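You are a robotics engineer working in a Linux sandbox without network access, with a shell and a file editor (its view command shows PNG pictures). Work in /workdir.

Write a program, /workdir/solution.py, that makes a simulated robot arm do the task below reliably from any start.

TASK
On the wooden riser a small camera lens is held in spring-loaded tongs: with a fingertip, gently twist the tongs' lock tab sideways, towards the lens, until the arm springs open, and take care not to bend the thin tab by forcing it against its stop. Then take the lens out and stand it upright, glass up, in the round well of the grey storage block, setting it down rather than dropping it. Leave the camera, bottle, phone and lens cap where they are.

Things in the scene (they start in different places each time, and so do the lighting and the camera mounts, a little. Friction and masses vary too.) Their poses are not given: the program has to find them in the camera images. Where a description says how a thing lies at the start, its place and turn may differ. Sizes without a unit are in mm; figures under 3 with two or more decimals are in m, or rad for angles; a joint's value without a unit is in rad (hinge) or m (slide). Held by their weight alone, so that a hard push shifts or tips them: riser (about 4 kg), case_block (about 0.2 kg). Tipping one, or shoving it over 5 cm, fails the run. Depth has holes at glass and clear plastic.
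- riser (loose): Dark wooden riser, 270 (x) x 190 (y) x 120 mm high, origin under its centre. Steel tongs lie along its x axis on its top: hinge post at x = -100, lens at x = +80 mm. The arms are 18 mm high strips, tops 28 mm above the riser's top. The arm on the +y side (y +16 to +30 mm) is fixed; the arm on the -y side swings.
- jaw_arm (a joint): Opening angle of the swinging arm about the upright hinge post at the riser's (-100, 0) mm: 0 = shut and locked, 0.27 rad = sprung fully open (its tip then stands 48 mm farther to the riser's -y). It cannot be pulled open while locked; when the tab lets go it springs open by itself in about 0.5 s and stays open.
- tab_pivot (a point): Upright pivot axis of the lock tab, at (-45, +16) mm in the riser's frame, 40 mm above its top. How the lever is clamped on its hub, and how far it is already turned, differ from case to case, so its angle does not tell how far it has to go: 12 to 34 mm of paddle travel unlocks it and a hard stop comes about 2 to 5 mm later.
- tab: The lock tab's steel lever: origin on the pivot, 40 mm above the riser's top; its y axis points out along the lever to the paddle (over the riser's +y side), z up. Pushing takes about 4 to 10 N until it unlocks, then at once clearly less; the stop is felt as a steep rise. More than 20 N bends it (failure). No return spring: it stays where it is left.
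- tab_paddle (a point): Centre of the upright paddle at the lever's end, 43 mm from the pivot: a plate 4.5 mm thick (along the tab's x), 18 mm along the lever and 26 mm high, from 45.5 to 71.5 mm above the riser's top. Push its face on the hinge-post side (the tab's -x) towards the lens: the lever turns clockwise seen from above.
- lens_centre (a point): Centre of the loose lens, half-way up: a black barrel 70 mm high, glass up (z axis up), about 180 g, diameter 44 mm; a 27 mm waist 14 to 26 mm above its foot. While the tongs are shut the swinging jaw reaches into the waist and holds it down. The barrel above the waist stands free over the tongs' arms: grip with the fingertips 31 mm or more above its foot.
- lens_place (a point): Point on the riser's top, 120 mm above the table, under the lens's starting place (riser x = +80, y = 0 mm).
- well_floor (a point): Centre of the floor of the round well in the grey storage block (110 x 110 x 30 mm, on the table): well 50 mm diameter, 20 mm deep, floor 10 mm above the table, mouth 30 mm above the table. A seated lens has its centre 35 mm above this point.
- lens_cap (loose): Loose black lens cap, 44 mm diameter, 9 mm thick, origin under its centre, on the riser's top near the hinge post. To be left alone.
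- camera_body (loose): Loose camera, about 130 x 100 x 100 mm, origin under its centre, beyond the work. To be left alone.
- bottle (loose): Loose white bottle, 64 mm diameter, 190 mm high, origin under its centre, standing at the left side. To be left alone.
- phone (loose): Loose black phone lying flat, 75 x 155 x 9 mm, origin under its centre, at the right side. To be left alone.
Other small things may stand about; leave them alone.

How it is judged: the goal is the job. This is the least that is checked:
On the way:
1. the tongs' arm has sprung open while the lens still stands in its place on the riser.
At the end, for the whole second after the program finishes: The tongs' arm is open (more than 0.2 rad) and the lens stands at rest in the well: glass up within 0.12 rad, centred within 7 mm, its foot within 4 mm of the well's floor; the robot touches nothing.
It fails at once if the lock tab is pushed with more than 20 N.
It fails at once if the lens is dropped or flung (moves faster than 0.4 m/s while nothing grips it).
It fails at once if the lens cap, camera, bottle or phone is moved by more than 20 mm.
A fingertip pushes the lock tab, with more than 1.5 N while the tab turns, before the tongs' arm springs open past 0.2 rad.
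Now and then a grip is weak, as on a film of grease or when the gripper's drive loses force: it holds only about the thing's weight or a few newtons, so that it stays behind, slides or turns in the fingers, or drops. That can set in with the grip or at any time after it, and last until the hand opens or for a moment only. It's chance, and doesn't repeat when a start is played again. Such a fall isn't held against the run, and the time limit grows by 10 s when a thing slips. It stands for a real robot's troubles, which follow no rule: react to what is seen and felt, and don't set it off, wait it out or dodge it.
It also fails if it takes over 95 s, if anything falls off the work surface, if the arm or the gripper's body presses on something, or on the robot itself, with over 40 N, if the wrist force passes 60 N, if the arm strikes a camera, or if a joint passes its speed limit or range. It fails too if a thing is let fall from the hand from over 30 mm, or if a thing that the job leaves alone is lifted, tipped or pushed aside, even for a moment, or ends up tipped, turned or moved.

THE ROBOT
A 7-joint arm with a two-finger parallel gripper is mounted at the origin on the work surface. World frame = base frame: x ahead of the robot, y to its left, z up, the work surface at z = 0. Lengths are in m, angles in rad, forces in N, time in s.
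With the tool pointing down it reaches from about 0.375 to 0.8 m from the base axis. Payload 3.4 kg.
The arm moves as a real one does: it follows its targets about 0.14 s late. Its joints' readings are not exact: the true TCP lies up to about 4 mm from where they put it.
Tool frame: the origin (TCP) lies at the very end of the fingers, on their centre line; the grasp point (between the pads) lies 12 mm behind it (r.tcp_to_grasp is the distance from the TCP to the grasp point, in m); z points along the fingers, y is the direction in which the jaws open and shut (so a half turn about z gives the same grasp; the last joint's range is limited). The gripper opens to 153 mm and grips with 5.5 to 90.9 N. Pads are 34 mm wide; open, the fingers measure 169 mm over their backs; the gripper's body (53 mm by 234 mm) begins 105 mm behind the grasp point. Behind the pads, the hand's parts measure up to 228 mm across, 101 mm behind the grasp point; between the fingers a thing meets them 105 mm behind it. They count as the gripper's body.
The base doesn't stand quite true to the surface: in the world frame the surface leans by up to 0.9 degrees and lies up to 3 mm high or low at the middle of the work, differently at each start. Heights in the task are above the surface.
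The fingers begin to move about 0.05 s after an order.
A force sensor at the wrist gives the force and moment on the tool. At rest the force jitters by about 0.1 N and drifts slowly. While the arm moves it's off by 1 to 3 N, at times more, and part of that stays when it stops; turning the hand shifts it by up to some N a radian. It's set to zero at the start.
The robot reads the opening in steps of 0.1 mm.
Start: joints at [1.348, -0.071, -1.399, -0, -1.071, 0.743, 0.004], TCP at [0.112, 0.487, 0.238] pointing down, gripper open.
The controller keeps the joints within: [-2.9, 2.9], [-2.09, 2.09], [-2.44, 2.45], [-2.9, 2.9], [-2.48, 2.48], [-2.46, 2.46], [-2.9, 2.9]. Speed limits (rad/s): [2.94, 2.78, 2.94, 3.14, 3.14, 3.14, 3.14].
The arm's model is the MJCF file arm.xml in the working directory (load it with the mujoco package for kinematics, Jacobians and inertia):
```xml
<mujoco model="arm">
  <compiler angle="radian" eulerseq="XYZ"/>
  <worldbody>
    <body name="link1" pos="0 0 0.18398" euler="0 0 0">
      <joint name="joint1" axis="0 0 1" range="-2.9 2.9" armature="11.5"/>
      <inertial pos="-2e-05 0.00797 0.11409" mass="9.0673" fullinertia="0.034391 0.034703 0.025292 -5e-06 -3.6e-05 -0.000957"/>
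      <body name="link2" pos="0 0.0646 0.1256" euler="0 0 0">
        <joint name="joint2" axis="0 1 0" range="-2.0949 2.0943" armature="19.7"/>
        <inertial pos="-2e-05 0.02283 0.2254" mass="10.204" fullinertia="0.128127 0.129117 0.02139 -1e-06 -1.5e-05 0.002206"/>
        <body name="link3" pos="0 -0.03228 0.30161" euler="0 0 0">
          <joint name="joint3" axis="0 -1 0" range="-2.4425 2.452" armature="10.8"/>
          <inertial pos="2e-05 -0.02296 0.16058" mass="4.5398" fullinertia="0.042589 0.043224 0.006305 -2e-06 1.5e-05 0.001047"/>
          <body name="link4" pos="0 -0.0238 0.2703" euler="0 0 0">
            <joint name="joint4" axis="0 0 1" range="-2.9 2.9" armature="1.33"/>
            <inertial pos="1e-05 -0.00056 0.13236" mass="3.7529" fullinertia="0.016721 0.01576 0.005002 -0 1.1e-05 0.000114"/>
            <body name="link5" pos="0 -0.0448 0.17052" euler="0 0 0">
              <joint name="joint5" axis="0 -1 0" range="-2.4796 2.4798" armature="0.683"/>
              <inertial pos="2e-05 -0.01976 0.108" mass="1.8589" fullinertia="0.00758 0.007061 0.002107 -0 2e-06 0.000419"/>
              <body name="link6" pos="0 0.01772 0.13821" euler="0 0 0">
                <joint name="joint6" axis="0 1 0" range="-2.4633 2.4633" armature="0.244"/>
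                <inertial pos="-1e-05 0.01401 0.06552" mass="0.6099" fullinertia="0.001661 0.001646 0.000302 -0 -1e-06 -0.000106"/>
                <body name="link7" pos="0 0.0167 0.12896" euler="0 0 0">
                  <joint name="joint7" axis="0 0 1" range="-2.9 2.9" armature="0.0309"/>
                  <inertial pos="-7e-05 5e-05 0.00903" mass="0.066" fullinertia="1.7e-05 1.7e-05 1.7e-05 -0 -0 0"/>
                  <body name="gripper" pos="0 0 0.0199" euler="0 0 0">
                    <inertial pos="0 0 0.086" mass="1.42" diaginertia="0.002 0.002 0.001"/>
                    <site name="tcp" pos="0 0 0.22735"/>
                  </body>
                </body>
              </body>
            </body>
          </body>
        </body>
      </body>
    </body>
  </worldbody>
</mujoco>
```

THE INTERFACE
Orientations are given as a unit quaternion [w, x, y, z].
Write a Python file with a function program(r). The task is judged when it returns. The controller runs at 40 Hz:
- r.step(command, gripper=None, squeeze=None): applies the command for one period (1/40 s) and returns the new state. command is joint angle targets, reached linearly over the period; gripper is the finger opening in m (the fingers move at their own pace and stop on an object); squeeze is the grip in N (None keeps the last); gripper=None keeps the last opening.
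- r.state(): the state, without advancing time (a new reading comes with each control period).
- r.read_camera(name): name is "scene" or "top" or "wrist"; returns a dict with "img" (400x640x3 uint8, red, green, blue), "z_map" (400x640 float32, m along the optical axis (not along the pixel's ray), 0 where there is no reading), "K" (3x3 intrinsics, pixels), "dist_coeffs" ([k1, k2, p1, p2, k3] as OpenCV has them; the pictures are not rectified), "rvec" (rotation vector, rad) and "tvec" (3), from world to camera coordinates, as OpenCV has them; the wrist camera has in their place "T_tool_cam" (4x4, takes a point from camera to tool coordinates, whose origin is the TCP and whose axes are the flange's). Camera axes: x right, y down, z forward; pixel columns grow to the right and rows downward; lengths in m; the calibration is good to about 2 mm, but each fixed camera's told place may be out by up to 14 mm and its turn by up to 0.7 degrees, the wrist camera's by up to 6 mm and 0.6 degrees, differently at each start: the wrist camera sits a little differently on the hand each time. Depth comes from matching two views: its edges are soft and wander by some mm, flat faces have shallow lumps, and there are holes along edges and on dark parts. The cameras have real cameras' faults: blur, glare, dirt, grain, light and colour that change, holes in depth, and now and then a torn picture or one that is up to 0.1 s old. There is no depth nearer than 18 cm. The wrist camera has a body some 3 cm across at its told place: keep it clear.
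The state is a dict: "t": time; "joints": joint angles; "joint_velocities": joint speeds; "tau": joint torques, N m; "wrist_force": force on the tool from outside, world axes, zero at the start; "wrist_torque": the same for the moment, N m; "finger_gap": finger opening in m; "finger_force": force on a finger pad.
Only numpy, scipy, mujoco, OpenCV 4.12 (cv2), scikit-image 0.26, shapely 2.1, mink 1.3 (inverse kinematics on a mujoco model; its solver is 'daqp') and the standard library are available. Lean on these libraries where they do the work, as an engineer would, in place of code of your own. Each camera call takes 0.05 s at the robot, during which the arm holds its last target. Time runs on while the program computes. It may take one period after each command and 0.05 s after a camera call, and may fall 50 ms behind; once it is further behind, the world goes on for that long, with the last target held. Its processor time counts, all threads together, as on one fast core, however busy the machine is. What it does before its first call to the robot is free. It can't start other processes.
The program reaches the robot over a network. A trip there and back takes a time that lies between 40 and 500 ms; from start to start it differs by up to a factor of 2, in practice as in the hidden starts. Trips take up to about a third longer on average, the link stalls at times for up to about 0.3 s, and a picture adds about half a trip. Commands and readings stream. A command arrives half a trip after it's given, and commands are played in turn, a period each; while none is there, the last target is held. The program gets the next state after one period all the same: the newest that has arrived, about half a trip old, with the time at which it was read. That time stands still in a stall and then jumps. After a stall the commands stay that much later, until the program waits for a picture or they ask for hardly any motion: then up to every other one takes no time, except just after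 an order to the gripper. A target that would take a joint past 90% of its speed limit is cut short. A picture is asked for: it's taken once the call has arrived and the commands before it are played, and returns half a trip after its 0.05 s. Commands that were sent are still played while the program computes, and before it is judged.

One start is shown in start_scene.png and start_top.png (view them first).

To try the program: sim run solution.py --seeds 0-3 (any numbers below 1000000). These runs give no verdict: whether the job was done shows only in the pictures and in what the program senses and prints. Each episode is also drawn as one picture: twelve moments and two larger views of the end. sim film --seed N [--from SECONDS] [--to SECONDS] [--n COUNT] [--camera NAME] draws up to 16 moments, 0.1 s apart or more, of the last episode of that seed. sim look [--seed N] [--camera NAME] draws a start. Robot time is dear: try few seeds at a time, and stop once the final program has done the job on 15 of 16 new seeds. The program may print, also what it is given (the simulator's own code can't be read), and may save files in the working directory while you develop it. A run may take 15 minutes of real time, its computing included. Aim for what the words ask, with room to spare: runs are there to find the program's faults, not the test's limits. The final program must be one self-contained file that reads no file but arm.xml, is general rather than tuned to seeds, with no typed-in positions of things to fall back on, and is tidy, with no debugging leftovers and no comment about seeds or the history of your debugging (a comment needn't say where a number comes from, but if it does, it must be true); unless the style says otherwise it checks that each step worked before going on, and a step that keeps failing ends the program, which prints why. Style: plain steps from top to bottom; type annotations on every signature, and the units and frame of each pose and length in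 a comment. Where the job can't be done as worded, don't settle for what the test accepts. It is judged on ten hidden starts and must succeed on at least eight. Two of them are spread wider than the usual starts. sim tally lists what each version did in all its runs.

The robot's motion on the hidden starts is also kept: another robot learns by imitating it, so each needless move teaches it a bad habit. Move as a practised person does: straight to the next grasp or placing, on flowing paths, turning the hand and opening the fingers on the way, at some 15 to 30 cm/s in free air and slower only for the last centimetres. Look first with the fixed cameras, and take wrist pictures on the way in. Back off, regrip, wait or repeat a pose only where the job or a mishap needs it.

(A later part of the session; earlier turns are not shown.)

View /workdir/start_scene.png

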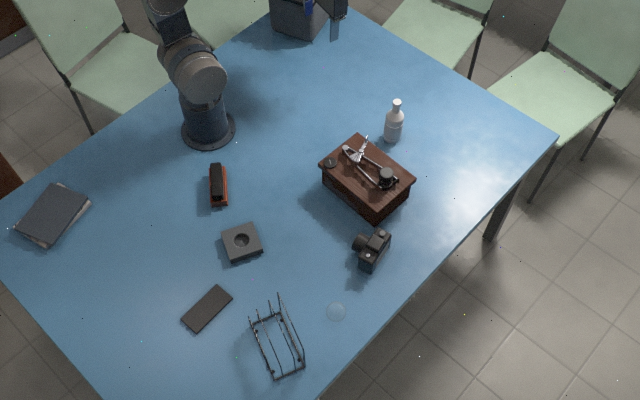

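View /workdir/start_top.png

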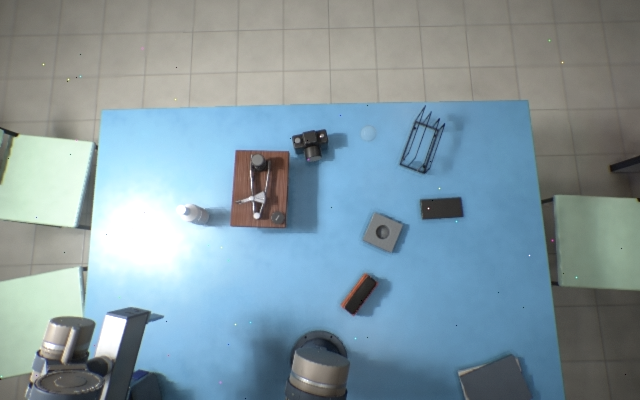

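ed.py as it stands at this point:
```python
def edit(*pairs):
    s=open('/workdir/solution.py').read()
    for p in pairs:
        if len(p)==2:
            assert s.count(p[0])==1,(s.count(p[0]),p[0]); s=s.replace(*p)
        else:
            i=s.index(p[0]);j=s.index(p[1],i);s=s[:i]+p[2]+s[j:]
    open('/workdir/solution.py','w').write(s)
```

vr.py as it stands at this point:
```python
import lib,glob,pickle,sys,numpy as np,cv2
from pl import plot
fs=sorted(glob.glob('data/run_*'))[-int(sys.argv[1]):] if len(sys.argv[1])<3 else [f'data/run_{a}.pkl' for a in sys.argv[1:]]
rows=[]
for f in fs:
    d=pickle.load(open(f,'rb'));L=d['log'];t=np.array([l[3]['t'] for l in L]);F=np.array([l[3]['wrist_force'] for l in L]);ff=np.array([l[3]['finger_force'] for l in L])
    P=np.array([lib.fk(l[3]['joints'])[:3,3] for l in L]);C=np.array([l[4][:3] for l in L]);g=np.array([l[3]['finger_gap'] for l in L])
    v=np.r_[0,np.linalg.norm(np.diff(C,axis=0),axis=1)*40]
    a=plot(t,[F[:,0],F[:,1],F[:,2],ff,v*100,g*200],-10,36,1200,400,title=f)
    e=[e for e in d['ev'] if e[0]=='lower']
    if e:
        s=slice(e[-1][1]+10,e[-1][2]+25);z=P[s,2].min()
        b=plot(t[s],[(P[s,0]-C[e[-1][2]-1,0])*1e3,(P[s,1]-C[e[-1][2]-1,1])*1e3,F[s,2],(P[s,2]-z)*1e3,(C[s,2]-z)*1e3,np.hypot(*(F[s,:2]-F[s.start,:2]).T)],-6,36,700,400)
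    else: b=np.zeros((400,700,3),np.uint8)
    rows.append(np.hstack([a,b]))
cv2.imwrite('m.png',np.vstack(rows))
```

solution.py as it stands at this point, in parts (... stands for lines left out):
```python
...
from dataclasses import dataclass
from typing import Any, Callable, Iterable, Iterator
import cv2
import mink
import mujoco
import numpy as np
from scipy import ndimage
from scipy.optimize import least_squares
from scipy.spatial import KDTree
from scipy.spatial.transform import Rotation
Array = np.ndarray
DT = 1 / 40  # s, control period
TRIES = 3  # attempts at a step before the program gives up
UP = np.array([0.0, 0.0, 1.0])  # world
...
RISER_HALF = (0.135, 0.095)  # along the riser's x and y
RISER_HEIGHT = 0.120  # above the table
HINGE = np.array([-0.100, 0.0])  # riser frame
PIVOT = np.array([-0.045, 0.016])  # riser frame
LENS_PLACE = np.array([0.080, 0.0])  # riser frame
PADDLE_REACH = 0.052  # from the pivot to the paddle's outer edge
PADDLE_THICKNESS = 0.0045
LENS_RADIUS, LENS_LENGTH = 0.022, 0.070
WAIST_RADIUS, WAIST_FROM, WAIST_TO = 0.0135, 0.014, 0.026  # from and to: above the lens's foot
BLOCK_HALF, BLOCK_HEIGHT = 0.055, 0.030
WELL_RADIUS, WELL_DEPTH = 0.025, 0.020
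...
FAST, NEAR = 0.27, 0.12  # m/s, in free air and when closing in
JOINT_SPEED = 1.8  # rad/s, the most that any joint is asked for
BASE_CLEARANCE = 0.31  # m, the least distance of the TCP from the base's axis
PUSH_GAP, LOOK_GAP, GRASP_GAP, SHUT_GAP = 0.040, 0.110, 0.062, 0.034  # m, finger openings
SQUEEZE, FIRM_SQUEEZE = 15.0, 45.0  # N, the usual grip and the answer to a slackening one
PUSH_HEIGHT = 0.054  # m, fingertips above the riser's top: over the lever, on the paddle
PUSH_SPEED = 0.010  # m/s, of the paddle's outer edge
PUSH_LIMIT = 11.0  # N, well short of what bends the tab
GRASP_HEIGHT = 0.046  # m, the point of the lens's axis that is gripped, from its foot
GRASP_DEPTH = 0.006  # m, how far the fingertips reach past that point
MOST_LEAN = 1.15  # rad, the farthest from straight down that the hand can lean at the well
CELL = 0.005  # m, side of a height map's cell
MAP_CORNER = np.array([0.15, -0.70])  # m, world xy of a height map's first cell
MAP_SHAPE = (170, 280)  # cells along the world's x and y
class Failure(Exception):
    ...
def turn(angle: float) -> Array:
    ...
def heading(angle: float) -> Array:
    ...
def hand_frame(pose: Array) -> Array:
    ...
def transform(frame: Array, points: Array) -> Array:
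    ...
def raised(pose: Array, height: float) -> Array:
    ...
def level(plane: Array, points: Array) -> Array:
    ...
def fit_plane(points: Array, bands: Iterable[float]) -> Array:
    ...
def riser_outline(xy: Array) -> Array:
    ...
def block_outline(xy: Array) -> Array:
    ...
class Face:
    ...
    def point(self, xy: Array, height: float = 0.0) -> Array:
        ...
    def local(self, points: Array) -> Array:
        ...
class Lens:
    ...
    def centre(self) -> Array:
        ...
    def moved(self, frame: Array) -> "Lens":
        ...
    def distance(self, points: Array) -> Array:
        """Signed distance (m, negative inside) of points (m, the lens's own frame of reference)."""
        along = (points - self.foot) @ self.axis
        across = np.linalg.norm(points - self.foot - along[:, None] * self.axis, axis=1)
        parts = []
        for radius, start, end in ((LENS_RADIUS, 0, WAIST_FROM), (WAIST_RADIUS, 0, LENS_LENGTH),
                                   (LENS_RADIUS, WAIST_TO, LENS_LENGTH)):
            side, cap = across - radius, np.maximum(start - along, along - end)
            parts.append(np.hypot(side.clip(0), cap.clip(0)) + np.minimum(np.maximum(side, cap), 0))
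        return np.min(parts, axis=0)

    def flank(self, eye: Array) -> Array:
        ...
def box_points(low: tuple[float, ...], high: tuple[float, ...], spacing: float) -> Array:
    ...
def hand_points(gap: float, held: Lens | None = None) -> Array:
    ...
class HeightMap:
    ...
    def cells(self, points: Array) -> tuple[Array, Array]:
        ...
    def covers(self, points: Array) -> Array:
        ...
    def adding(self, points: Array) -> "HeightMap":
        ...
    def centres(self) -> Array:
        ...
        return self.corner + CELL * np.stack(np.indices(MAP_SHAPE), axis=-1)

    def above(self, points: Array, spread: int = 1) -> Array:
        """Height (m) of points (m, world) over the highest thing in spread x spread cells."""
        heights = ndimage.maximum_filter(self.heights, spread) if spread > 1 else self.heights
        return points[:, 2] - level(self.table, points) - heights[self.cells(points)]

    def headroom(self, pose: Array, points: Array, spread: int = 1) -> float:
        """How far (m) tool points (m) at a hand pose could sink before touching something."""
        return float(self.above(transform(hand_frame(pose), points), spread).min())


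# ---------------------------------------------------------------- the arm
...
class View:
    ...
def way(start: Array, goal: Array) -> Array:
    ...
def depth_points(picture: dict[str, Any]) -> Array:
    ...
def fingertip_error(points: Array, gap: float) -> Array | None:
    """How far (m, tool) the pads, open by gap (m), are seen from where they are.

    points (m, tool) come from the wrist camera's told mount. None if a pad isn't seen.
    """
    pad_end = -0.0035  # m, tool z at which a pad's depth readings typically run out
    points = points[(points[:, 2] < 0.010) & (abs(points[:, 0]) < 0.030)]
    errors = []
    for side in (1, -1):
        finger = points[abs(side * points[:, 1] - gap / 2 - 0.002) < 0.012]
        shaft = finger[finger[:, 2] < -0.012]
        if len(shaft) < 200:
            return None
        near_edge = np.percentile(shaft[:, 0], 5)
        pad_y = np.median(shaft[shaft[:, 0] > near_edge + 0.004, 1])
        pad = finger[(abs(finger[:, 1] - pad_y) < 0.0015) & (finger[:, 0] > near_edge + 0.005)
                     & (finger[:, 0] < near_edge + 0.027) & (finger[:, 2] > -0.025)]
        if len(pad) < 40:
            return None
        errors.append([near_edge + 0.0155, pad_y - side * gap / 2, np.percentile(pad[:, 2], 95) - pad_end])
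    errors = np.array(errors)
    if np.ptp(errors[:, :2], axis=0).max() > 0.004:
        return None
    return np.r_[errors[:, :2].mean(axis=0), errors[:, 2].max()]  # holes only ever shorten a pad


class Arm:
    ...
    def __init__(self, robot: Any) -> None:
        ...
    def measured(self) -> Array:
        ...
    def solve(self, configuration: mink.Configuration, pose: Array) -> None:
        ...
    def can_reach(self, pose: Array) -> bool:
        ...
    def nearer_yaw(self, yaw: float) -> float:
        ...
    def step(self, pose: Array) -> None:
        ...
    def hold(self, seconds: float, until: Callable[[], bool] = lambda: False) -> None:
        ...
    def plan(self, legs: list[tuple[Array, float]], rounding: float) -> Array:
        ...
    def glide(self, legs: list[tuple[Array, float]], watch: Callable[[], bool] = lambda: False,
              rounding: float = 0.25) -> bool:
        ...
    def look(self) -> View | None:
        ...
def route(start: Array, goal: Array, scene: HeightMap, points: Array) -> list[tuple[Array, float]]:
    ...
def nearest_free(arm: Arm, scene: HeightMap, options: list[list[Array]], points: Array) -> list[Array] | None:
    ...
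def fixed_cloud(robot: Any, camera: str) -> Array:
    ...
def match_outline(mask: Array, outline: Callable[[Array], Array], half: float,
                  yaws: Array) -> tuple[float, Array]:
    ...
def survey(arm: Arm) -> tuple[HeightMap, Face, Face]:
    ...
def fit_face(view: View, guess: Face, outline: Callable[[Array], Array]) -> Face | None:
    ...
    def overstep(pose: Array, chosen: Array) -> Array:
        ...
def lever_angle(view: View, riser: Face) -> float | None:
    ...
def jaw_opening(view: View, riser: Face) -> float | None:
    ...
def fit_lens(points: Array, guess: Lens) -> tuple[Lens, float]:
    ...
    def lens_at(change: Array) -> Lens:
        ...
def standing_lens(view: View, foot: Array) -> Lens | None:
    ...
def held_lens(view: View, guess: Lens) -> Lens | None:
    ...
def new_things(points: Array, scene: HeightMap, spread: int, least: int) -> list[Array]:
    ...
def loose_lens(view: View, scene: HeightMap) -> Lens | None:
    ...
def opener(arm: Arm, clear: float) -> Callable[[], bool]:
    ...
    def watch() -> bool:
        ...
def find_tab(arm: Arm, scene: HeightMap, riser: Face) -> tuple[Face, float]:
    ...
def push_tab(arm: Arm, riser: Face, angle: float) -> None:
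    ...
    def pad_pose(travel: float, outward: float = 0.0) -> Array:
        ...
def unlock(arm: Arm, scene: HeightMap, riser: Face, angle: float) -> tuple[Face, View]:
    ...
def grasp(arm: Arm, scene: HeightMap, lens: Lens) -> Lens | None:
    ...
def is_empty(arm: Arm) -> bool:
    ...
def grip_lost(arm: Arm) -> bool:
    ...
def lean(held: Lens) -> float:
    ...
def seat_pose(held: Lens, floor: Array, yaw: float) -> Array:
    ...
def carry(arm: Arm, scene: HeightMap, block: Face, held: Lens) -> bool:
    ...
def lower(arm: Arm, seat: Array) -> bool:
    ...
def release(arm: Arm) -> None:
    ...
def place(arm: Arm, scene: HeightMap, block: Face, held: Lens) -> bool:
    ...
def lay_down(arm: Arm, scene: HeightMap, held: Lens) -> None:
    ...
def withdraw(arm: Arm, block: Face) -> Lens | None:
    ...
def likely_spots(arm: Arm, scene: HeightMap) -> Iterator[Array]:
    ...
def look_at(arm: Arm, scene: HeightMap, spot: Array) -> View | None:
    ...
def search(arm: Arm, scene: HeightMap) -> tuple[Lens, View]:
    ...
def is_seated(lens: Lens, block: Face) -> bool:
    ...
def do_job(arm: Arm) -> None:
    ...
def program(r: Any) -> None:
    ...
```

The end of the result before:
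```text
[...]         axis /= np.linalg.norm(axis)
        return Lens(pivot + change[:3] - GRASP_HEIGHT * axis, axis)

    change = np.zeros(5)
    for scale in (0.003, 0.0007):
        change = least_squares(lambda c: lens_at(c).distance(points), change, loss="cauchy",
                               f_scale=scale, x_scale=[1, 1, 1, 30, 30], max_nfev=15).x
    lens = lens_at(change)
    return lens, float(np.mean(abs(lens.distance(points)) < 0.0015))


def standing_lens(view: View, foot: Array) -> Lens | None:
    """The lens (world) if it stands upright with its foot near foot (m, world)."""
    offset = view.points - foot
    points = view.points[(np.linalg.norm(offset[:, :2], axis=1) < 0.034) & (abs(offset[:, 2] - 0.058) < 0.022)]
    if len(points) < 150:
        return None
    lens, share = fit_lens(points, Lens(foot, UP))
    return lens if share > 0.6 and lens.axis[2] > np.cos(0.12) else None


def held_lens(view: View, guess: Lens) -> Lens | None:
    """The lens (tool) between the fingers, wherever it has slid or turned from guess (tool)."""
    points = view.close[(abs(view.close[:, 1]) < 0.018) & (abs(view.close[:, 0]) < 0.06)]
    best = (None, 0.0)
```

```bash
cd /workdir; python - <<'E'
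from ed import edit
edit(
("points: Array, spread: int = 1) -> float:","points: Array) -> float:"),
("points), spread).min())","points)).min())"),
("of points (m, the lens's own frame of reference).","of points (m, in the same frame as the lens)."),
("    pad_end = -0.0035  # m, tool z at which a pad's depth readings typically run out\n","    pad_edge, pad_end = -0.0155, -0.0035  # m, tool x and z at which a pad's depth readings typically end\n"),
("near_edge + 0.0155,","near_edge - pad_edge,"),
)
import glob,pickle,numpy as np
o=[]
for f in sorted(glob.glob('data/run_*')):
    d=pickle.load(open(f,'rb'))
    if len(d['pics'])>2: z=np.array([l[4][2] for l in d['log'][:d['pics'][1][3]]]);o.append(round(z.max()-z[-1],3))
print(o)
E
sim run solution.py --seeds 1000-1015 | grep -v drawn
```

```text
[np.float64(0.0), np.float64(0.0), np.float64(0.0), np.float64(0.0), np.float64(0.0), np.float64(0.0), np.float64(0.0), np.float64(0.0), np.float64(0.0), np.float64(0.0), np.float64(0.0), np.float64(0.0), np.float64(0.0), np.float64(0.0), np.float64(0.0), np.float64(0.0), np.float64(0.0), np.float64(0.0), np.float64(0.0), np.float64(0.0), np.float64(0.0), np.float64(0.0), np.float64(0.0), np.float64(0.0), np.float64(0.0), np.float64(0.0), np.float64(0.0), np.float64(0.0), np.float64(0.0), np.float64(0.0), np.float64(0.0), np.float64(0.0), np.float64(0.0), np.float64(0.0), np.float64(0.0), np.float64(0.0), np.float64(0.0), np.float64(0.0), np.float64(0.0), np.float64(0.0)]
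seed 1000: ran (18.57 s, 0.38 s of it while the program computed)
  peaks (forces smoothed over 0.04 s; joint_speed as a share of its limit): {'wrist_N': 7.17, 'joint_speed': 0.41}
  printed:
    done: the tongs are open and the lens stands in the well
seed 1001: ran (20.46 s, 0.37 s of it while the program computed)
  peaks (forces smoothed over 0.04 s; joint_speed as a share of its limit): {'wrist_N': 10.6, 'joint_speed': 0.46}
  printed:
    done: the tongs are open and the lens stands in the well
seed 1002: ran (21.67 s, 0.43 s of it while the program computed)
  peaks (forces smoothed over 0.04 s; joint_speed as a share of its limit): {'wrist_N': 7.5, 'joint_speed': 0.32}
  printed:
    done: the tongs are open and the lens stands in the well
seed 1003: ran (17.8 s, 0.34 s of it while the program computed)
  peaks (forces smoothed over 0.04 s; joint_speed as a share of its limit): {'wrist_N': 9.74, 'joint_speed': 0.32}
  printed:
    done: the tongs are open and the lens stands in the well
seed 1004: ran (19.02 s, 0.4 s of it while the program computed)
  peaks (forces smoothed over 0.04 s; joint_speed as a share of its limit): {'wrist_N': 7.43, 'joint_speed': 0.49}
  printed:
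    done: the tongs are open and the lens stands in the well
seed 1005: ran (17.2 s, 0.36 s of it while the program computed)
  peaks (forces smoothed over 0.04 s; joint_speed as a share of its limit): {'wrist_N': 7.07, 'joint_speed': 0.37}
  printed:
    done: the tongs are open and the lens stands in the well
seed 1006: ran (20.52 s, 0.34 s of it while the program computed)
  peaks (forces smoothed over 0.04 s; joint_speed as a share of its limit): {'wrist_N': 7.78, 'joint_speed': 0.47}
  printed:
    done: the tongs are open and the lens stands in the well
seed 1007: ran (19.97 s, 0.37 s of it while the program computed)
  peaks (forces smoothed over 0.04 s; joint_speed as a share of its limit): {'wrist_N': 6.5, 'joint_speed': 0.36}
  printed:
    done: the tongs are open and the lens stands in the well
seed 1008: ran (20.86 s, 0.38 s of it while the program computed)
  peaks (forces smoothed over 0.04 s; joint_speed as a share of its limit): {'wrist_N': 5.66, 'joint_speed': 0.38}
  printed:
    done: the tongs are open and the lens stands in the well
seed 1009: ran (18.4 s, 0.34 s of it while the program computed)
  peaks (forces smoothed over 0.04 s; joint_speed as a share of its limit): {'wrist_N': 6.85, 'joint_speed': 0.28}
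  printed:
    done: the tongs are open and the lens stands in the well
seed 1010: ran (21.31 s, 0.36 s of it while the program computed)
  peaks (forces smoothed over 0.04 s; joint_speed as a share of its limit): {'wrist_N': 6.56, 'joint_speed': 0.33}
  printed:
    done: the tongs are open and the lens stands in the well
seed 1011: ran (21.01 s, 0.38 s of it while the program computed)
  peaks (forces smoothed over 0.04 s; joint_speed as a share of its limit): {'wrist_N': 8.42, 'joint_speed': 0.31}
  printed:
    done: the tongs are open and the lens stands in the well
seed 1012: ran (19.59 s, 0.32 s of it while the program computed)
  peaks (forces smoothed over 0.04 s; joint_speed as a share of its limit): {'wrist_N': 9.42, 'joint_speed': 0.41}
  printed:
    done: the tongs are open and the lens stands in the well
seed 1013: ran (18.82 s, 0.37 s of it while the program computed)
  peaks (forces smoothed over 0.04 s; joint_speed as a share of its limit): {'wrist_N': 8.1, 'joint_speed': 0.49}
  printed:
    done: the tongs are open and the lens stands in the well
seed 1014: ran (21.17 s, 0.4 s of it while the program computed)
  peaks (forces smoothed over 0.04 s; joint_speed as a share of its limit): {'wrist_N': 6.45, 'joint_speed': 0.39}
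  printed:
    done: the tongs are open and the lens stands in the well
seed 1015: ran (18.79 s, 0.35 s of it while the program computed)
  peaks (forces smoothed over 0.04 s; joint_speed as a share of its limit): {'wrist_N': 6.38, 'joint_speed': 0.46}
  printed:
    done: the tongs are open and the lens stands in the well
16 run
```

```bash
cd /workdir; python - <<'E'
import glob,cv2,numpy as np
I=[]
for s in range(1000,1016):
    im=cv2.imread(glob.glob(f'pics/film_*_{s}.png')[0]);a=np.hstack([im[760:1060,160:440],im[760:1060,720:1080]]);cv2.putText(a,str(s),(5,20),0,.7,(0,0,255),2);I.append(a)
I+=[I[0]*0]*2
cv2.imwrite('m.png',np.vstack([np.hstack(I[i:i+3]) for i in range(0,18,3)]))
E
sim tally; ls pics/film_*_1001.png
```

View /workdir/m.png

```text
versions 1-3: 14 runs
version 4, probe3.py: 4 runs, on seeds 2-5; peak wrist force 9 N, highest fall 0 mm, largest shift of a thing to be left alone 15 mm
version 5, dev.py: 4 runs, on seeds 0-3; peak wrist force 34 N, highest fall 0 mm, largest shift of a thing to be left alone 0 mm
version 6, dev.py: 12 runs, on seeds 4-15; peak wrist force 25 N, highest fall 0 mm, largest shift of a thing to be left alone 0 mm
version 7, dev.py: 2 runs, on seeds 5,16; peak wrist force 7 N, highest fall 103 mm, largest shift of a thing to be left alone 0 mm
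version 8, dev.py: 4 runs, on seeds 5,16-18; peak wrist force 8 N, highest fall 103 mm, largest shift of a thing to be left alone 0 mm
version 9, dev.py: 4 runs, on seeds 19-22; peak wrist force 7 N, highest fall 0 mm, largest shift of a thing to be left alone 0 mm
version 10, dev.py: 4 runs, on seeds 19-22; peak wrist force 7 N, highest fall 102 mm, largest shift of a thing to be left alone 0 mm
version 11, dev.py: 6 runs, on seeds 19-21,23-25; peak wrist force 10 N, highest fall 158 mm, largest shift of a thing to be left alone 1 mm
version 12, dev.py: 4 runs, on seeds 19,25-27; peak wrist force 8 N, highest fall 141 mm, largest shift of a thing to be left alone 0 mm
version 13, dev.py: 2 runs, on seeds 28-29; peak wrist force 7 N, highest fall 0 mm, largest shift of a thing to be left alone 0 mm
version 14, dev.py: 1 runs, on seeds 29; peak wrist force 7 N, highest fall 0 mm, largest shift of a thing to be left alone 0 mm
version 15, solution.py as it stands: 16 runs, on seeds 1000-1015; peak wrist force 11 N, highest fall 0 mm, largest shift of a thing to be left alone 2 mm
pics/film_77_1001.png
```

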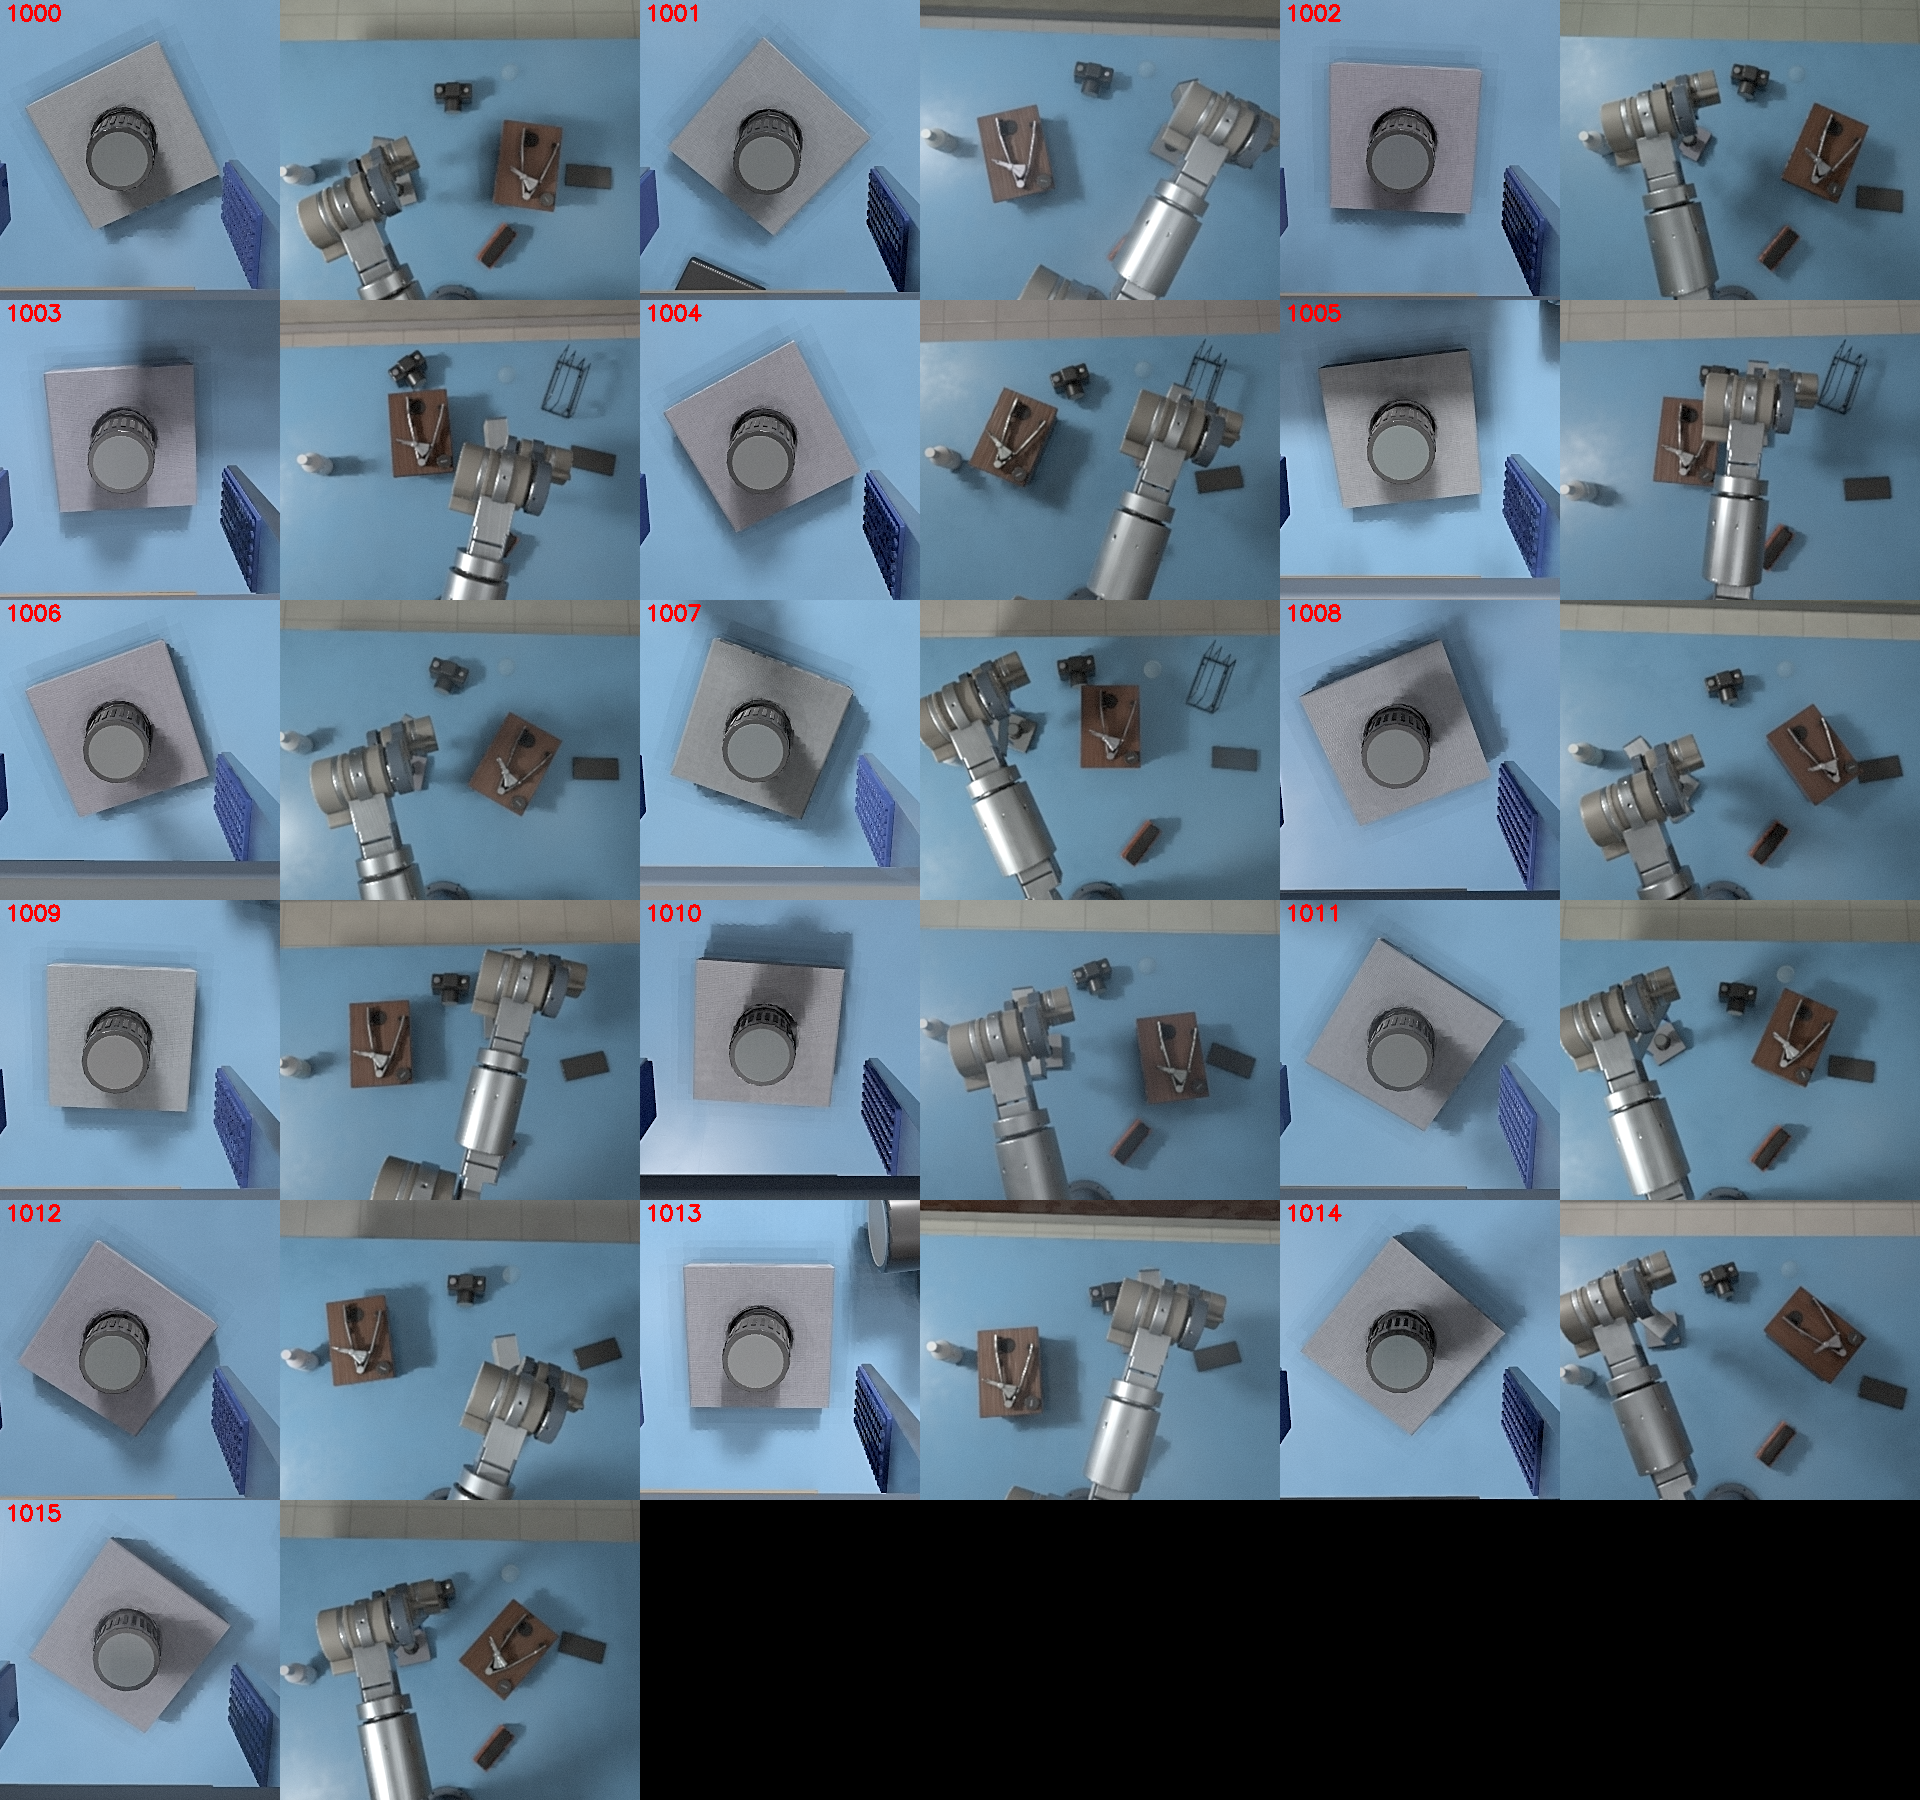

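```bash
cd /workdir; sim film --seed 1001 --from 0 --to 20 --n 2 --camera top; python -c "
import cv2,glob,os
f=max(glob.glob('pics/part*'),key=os.path.getmtime);print(f,cv2.imread(f).shape)"
```

```text
picture: /workdir/pics/part_2_1001.png
pics/part_2_1001.png (450, 1200, 3)
```

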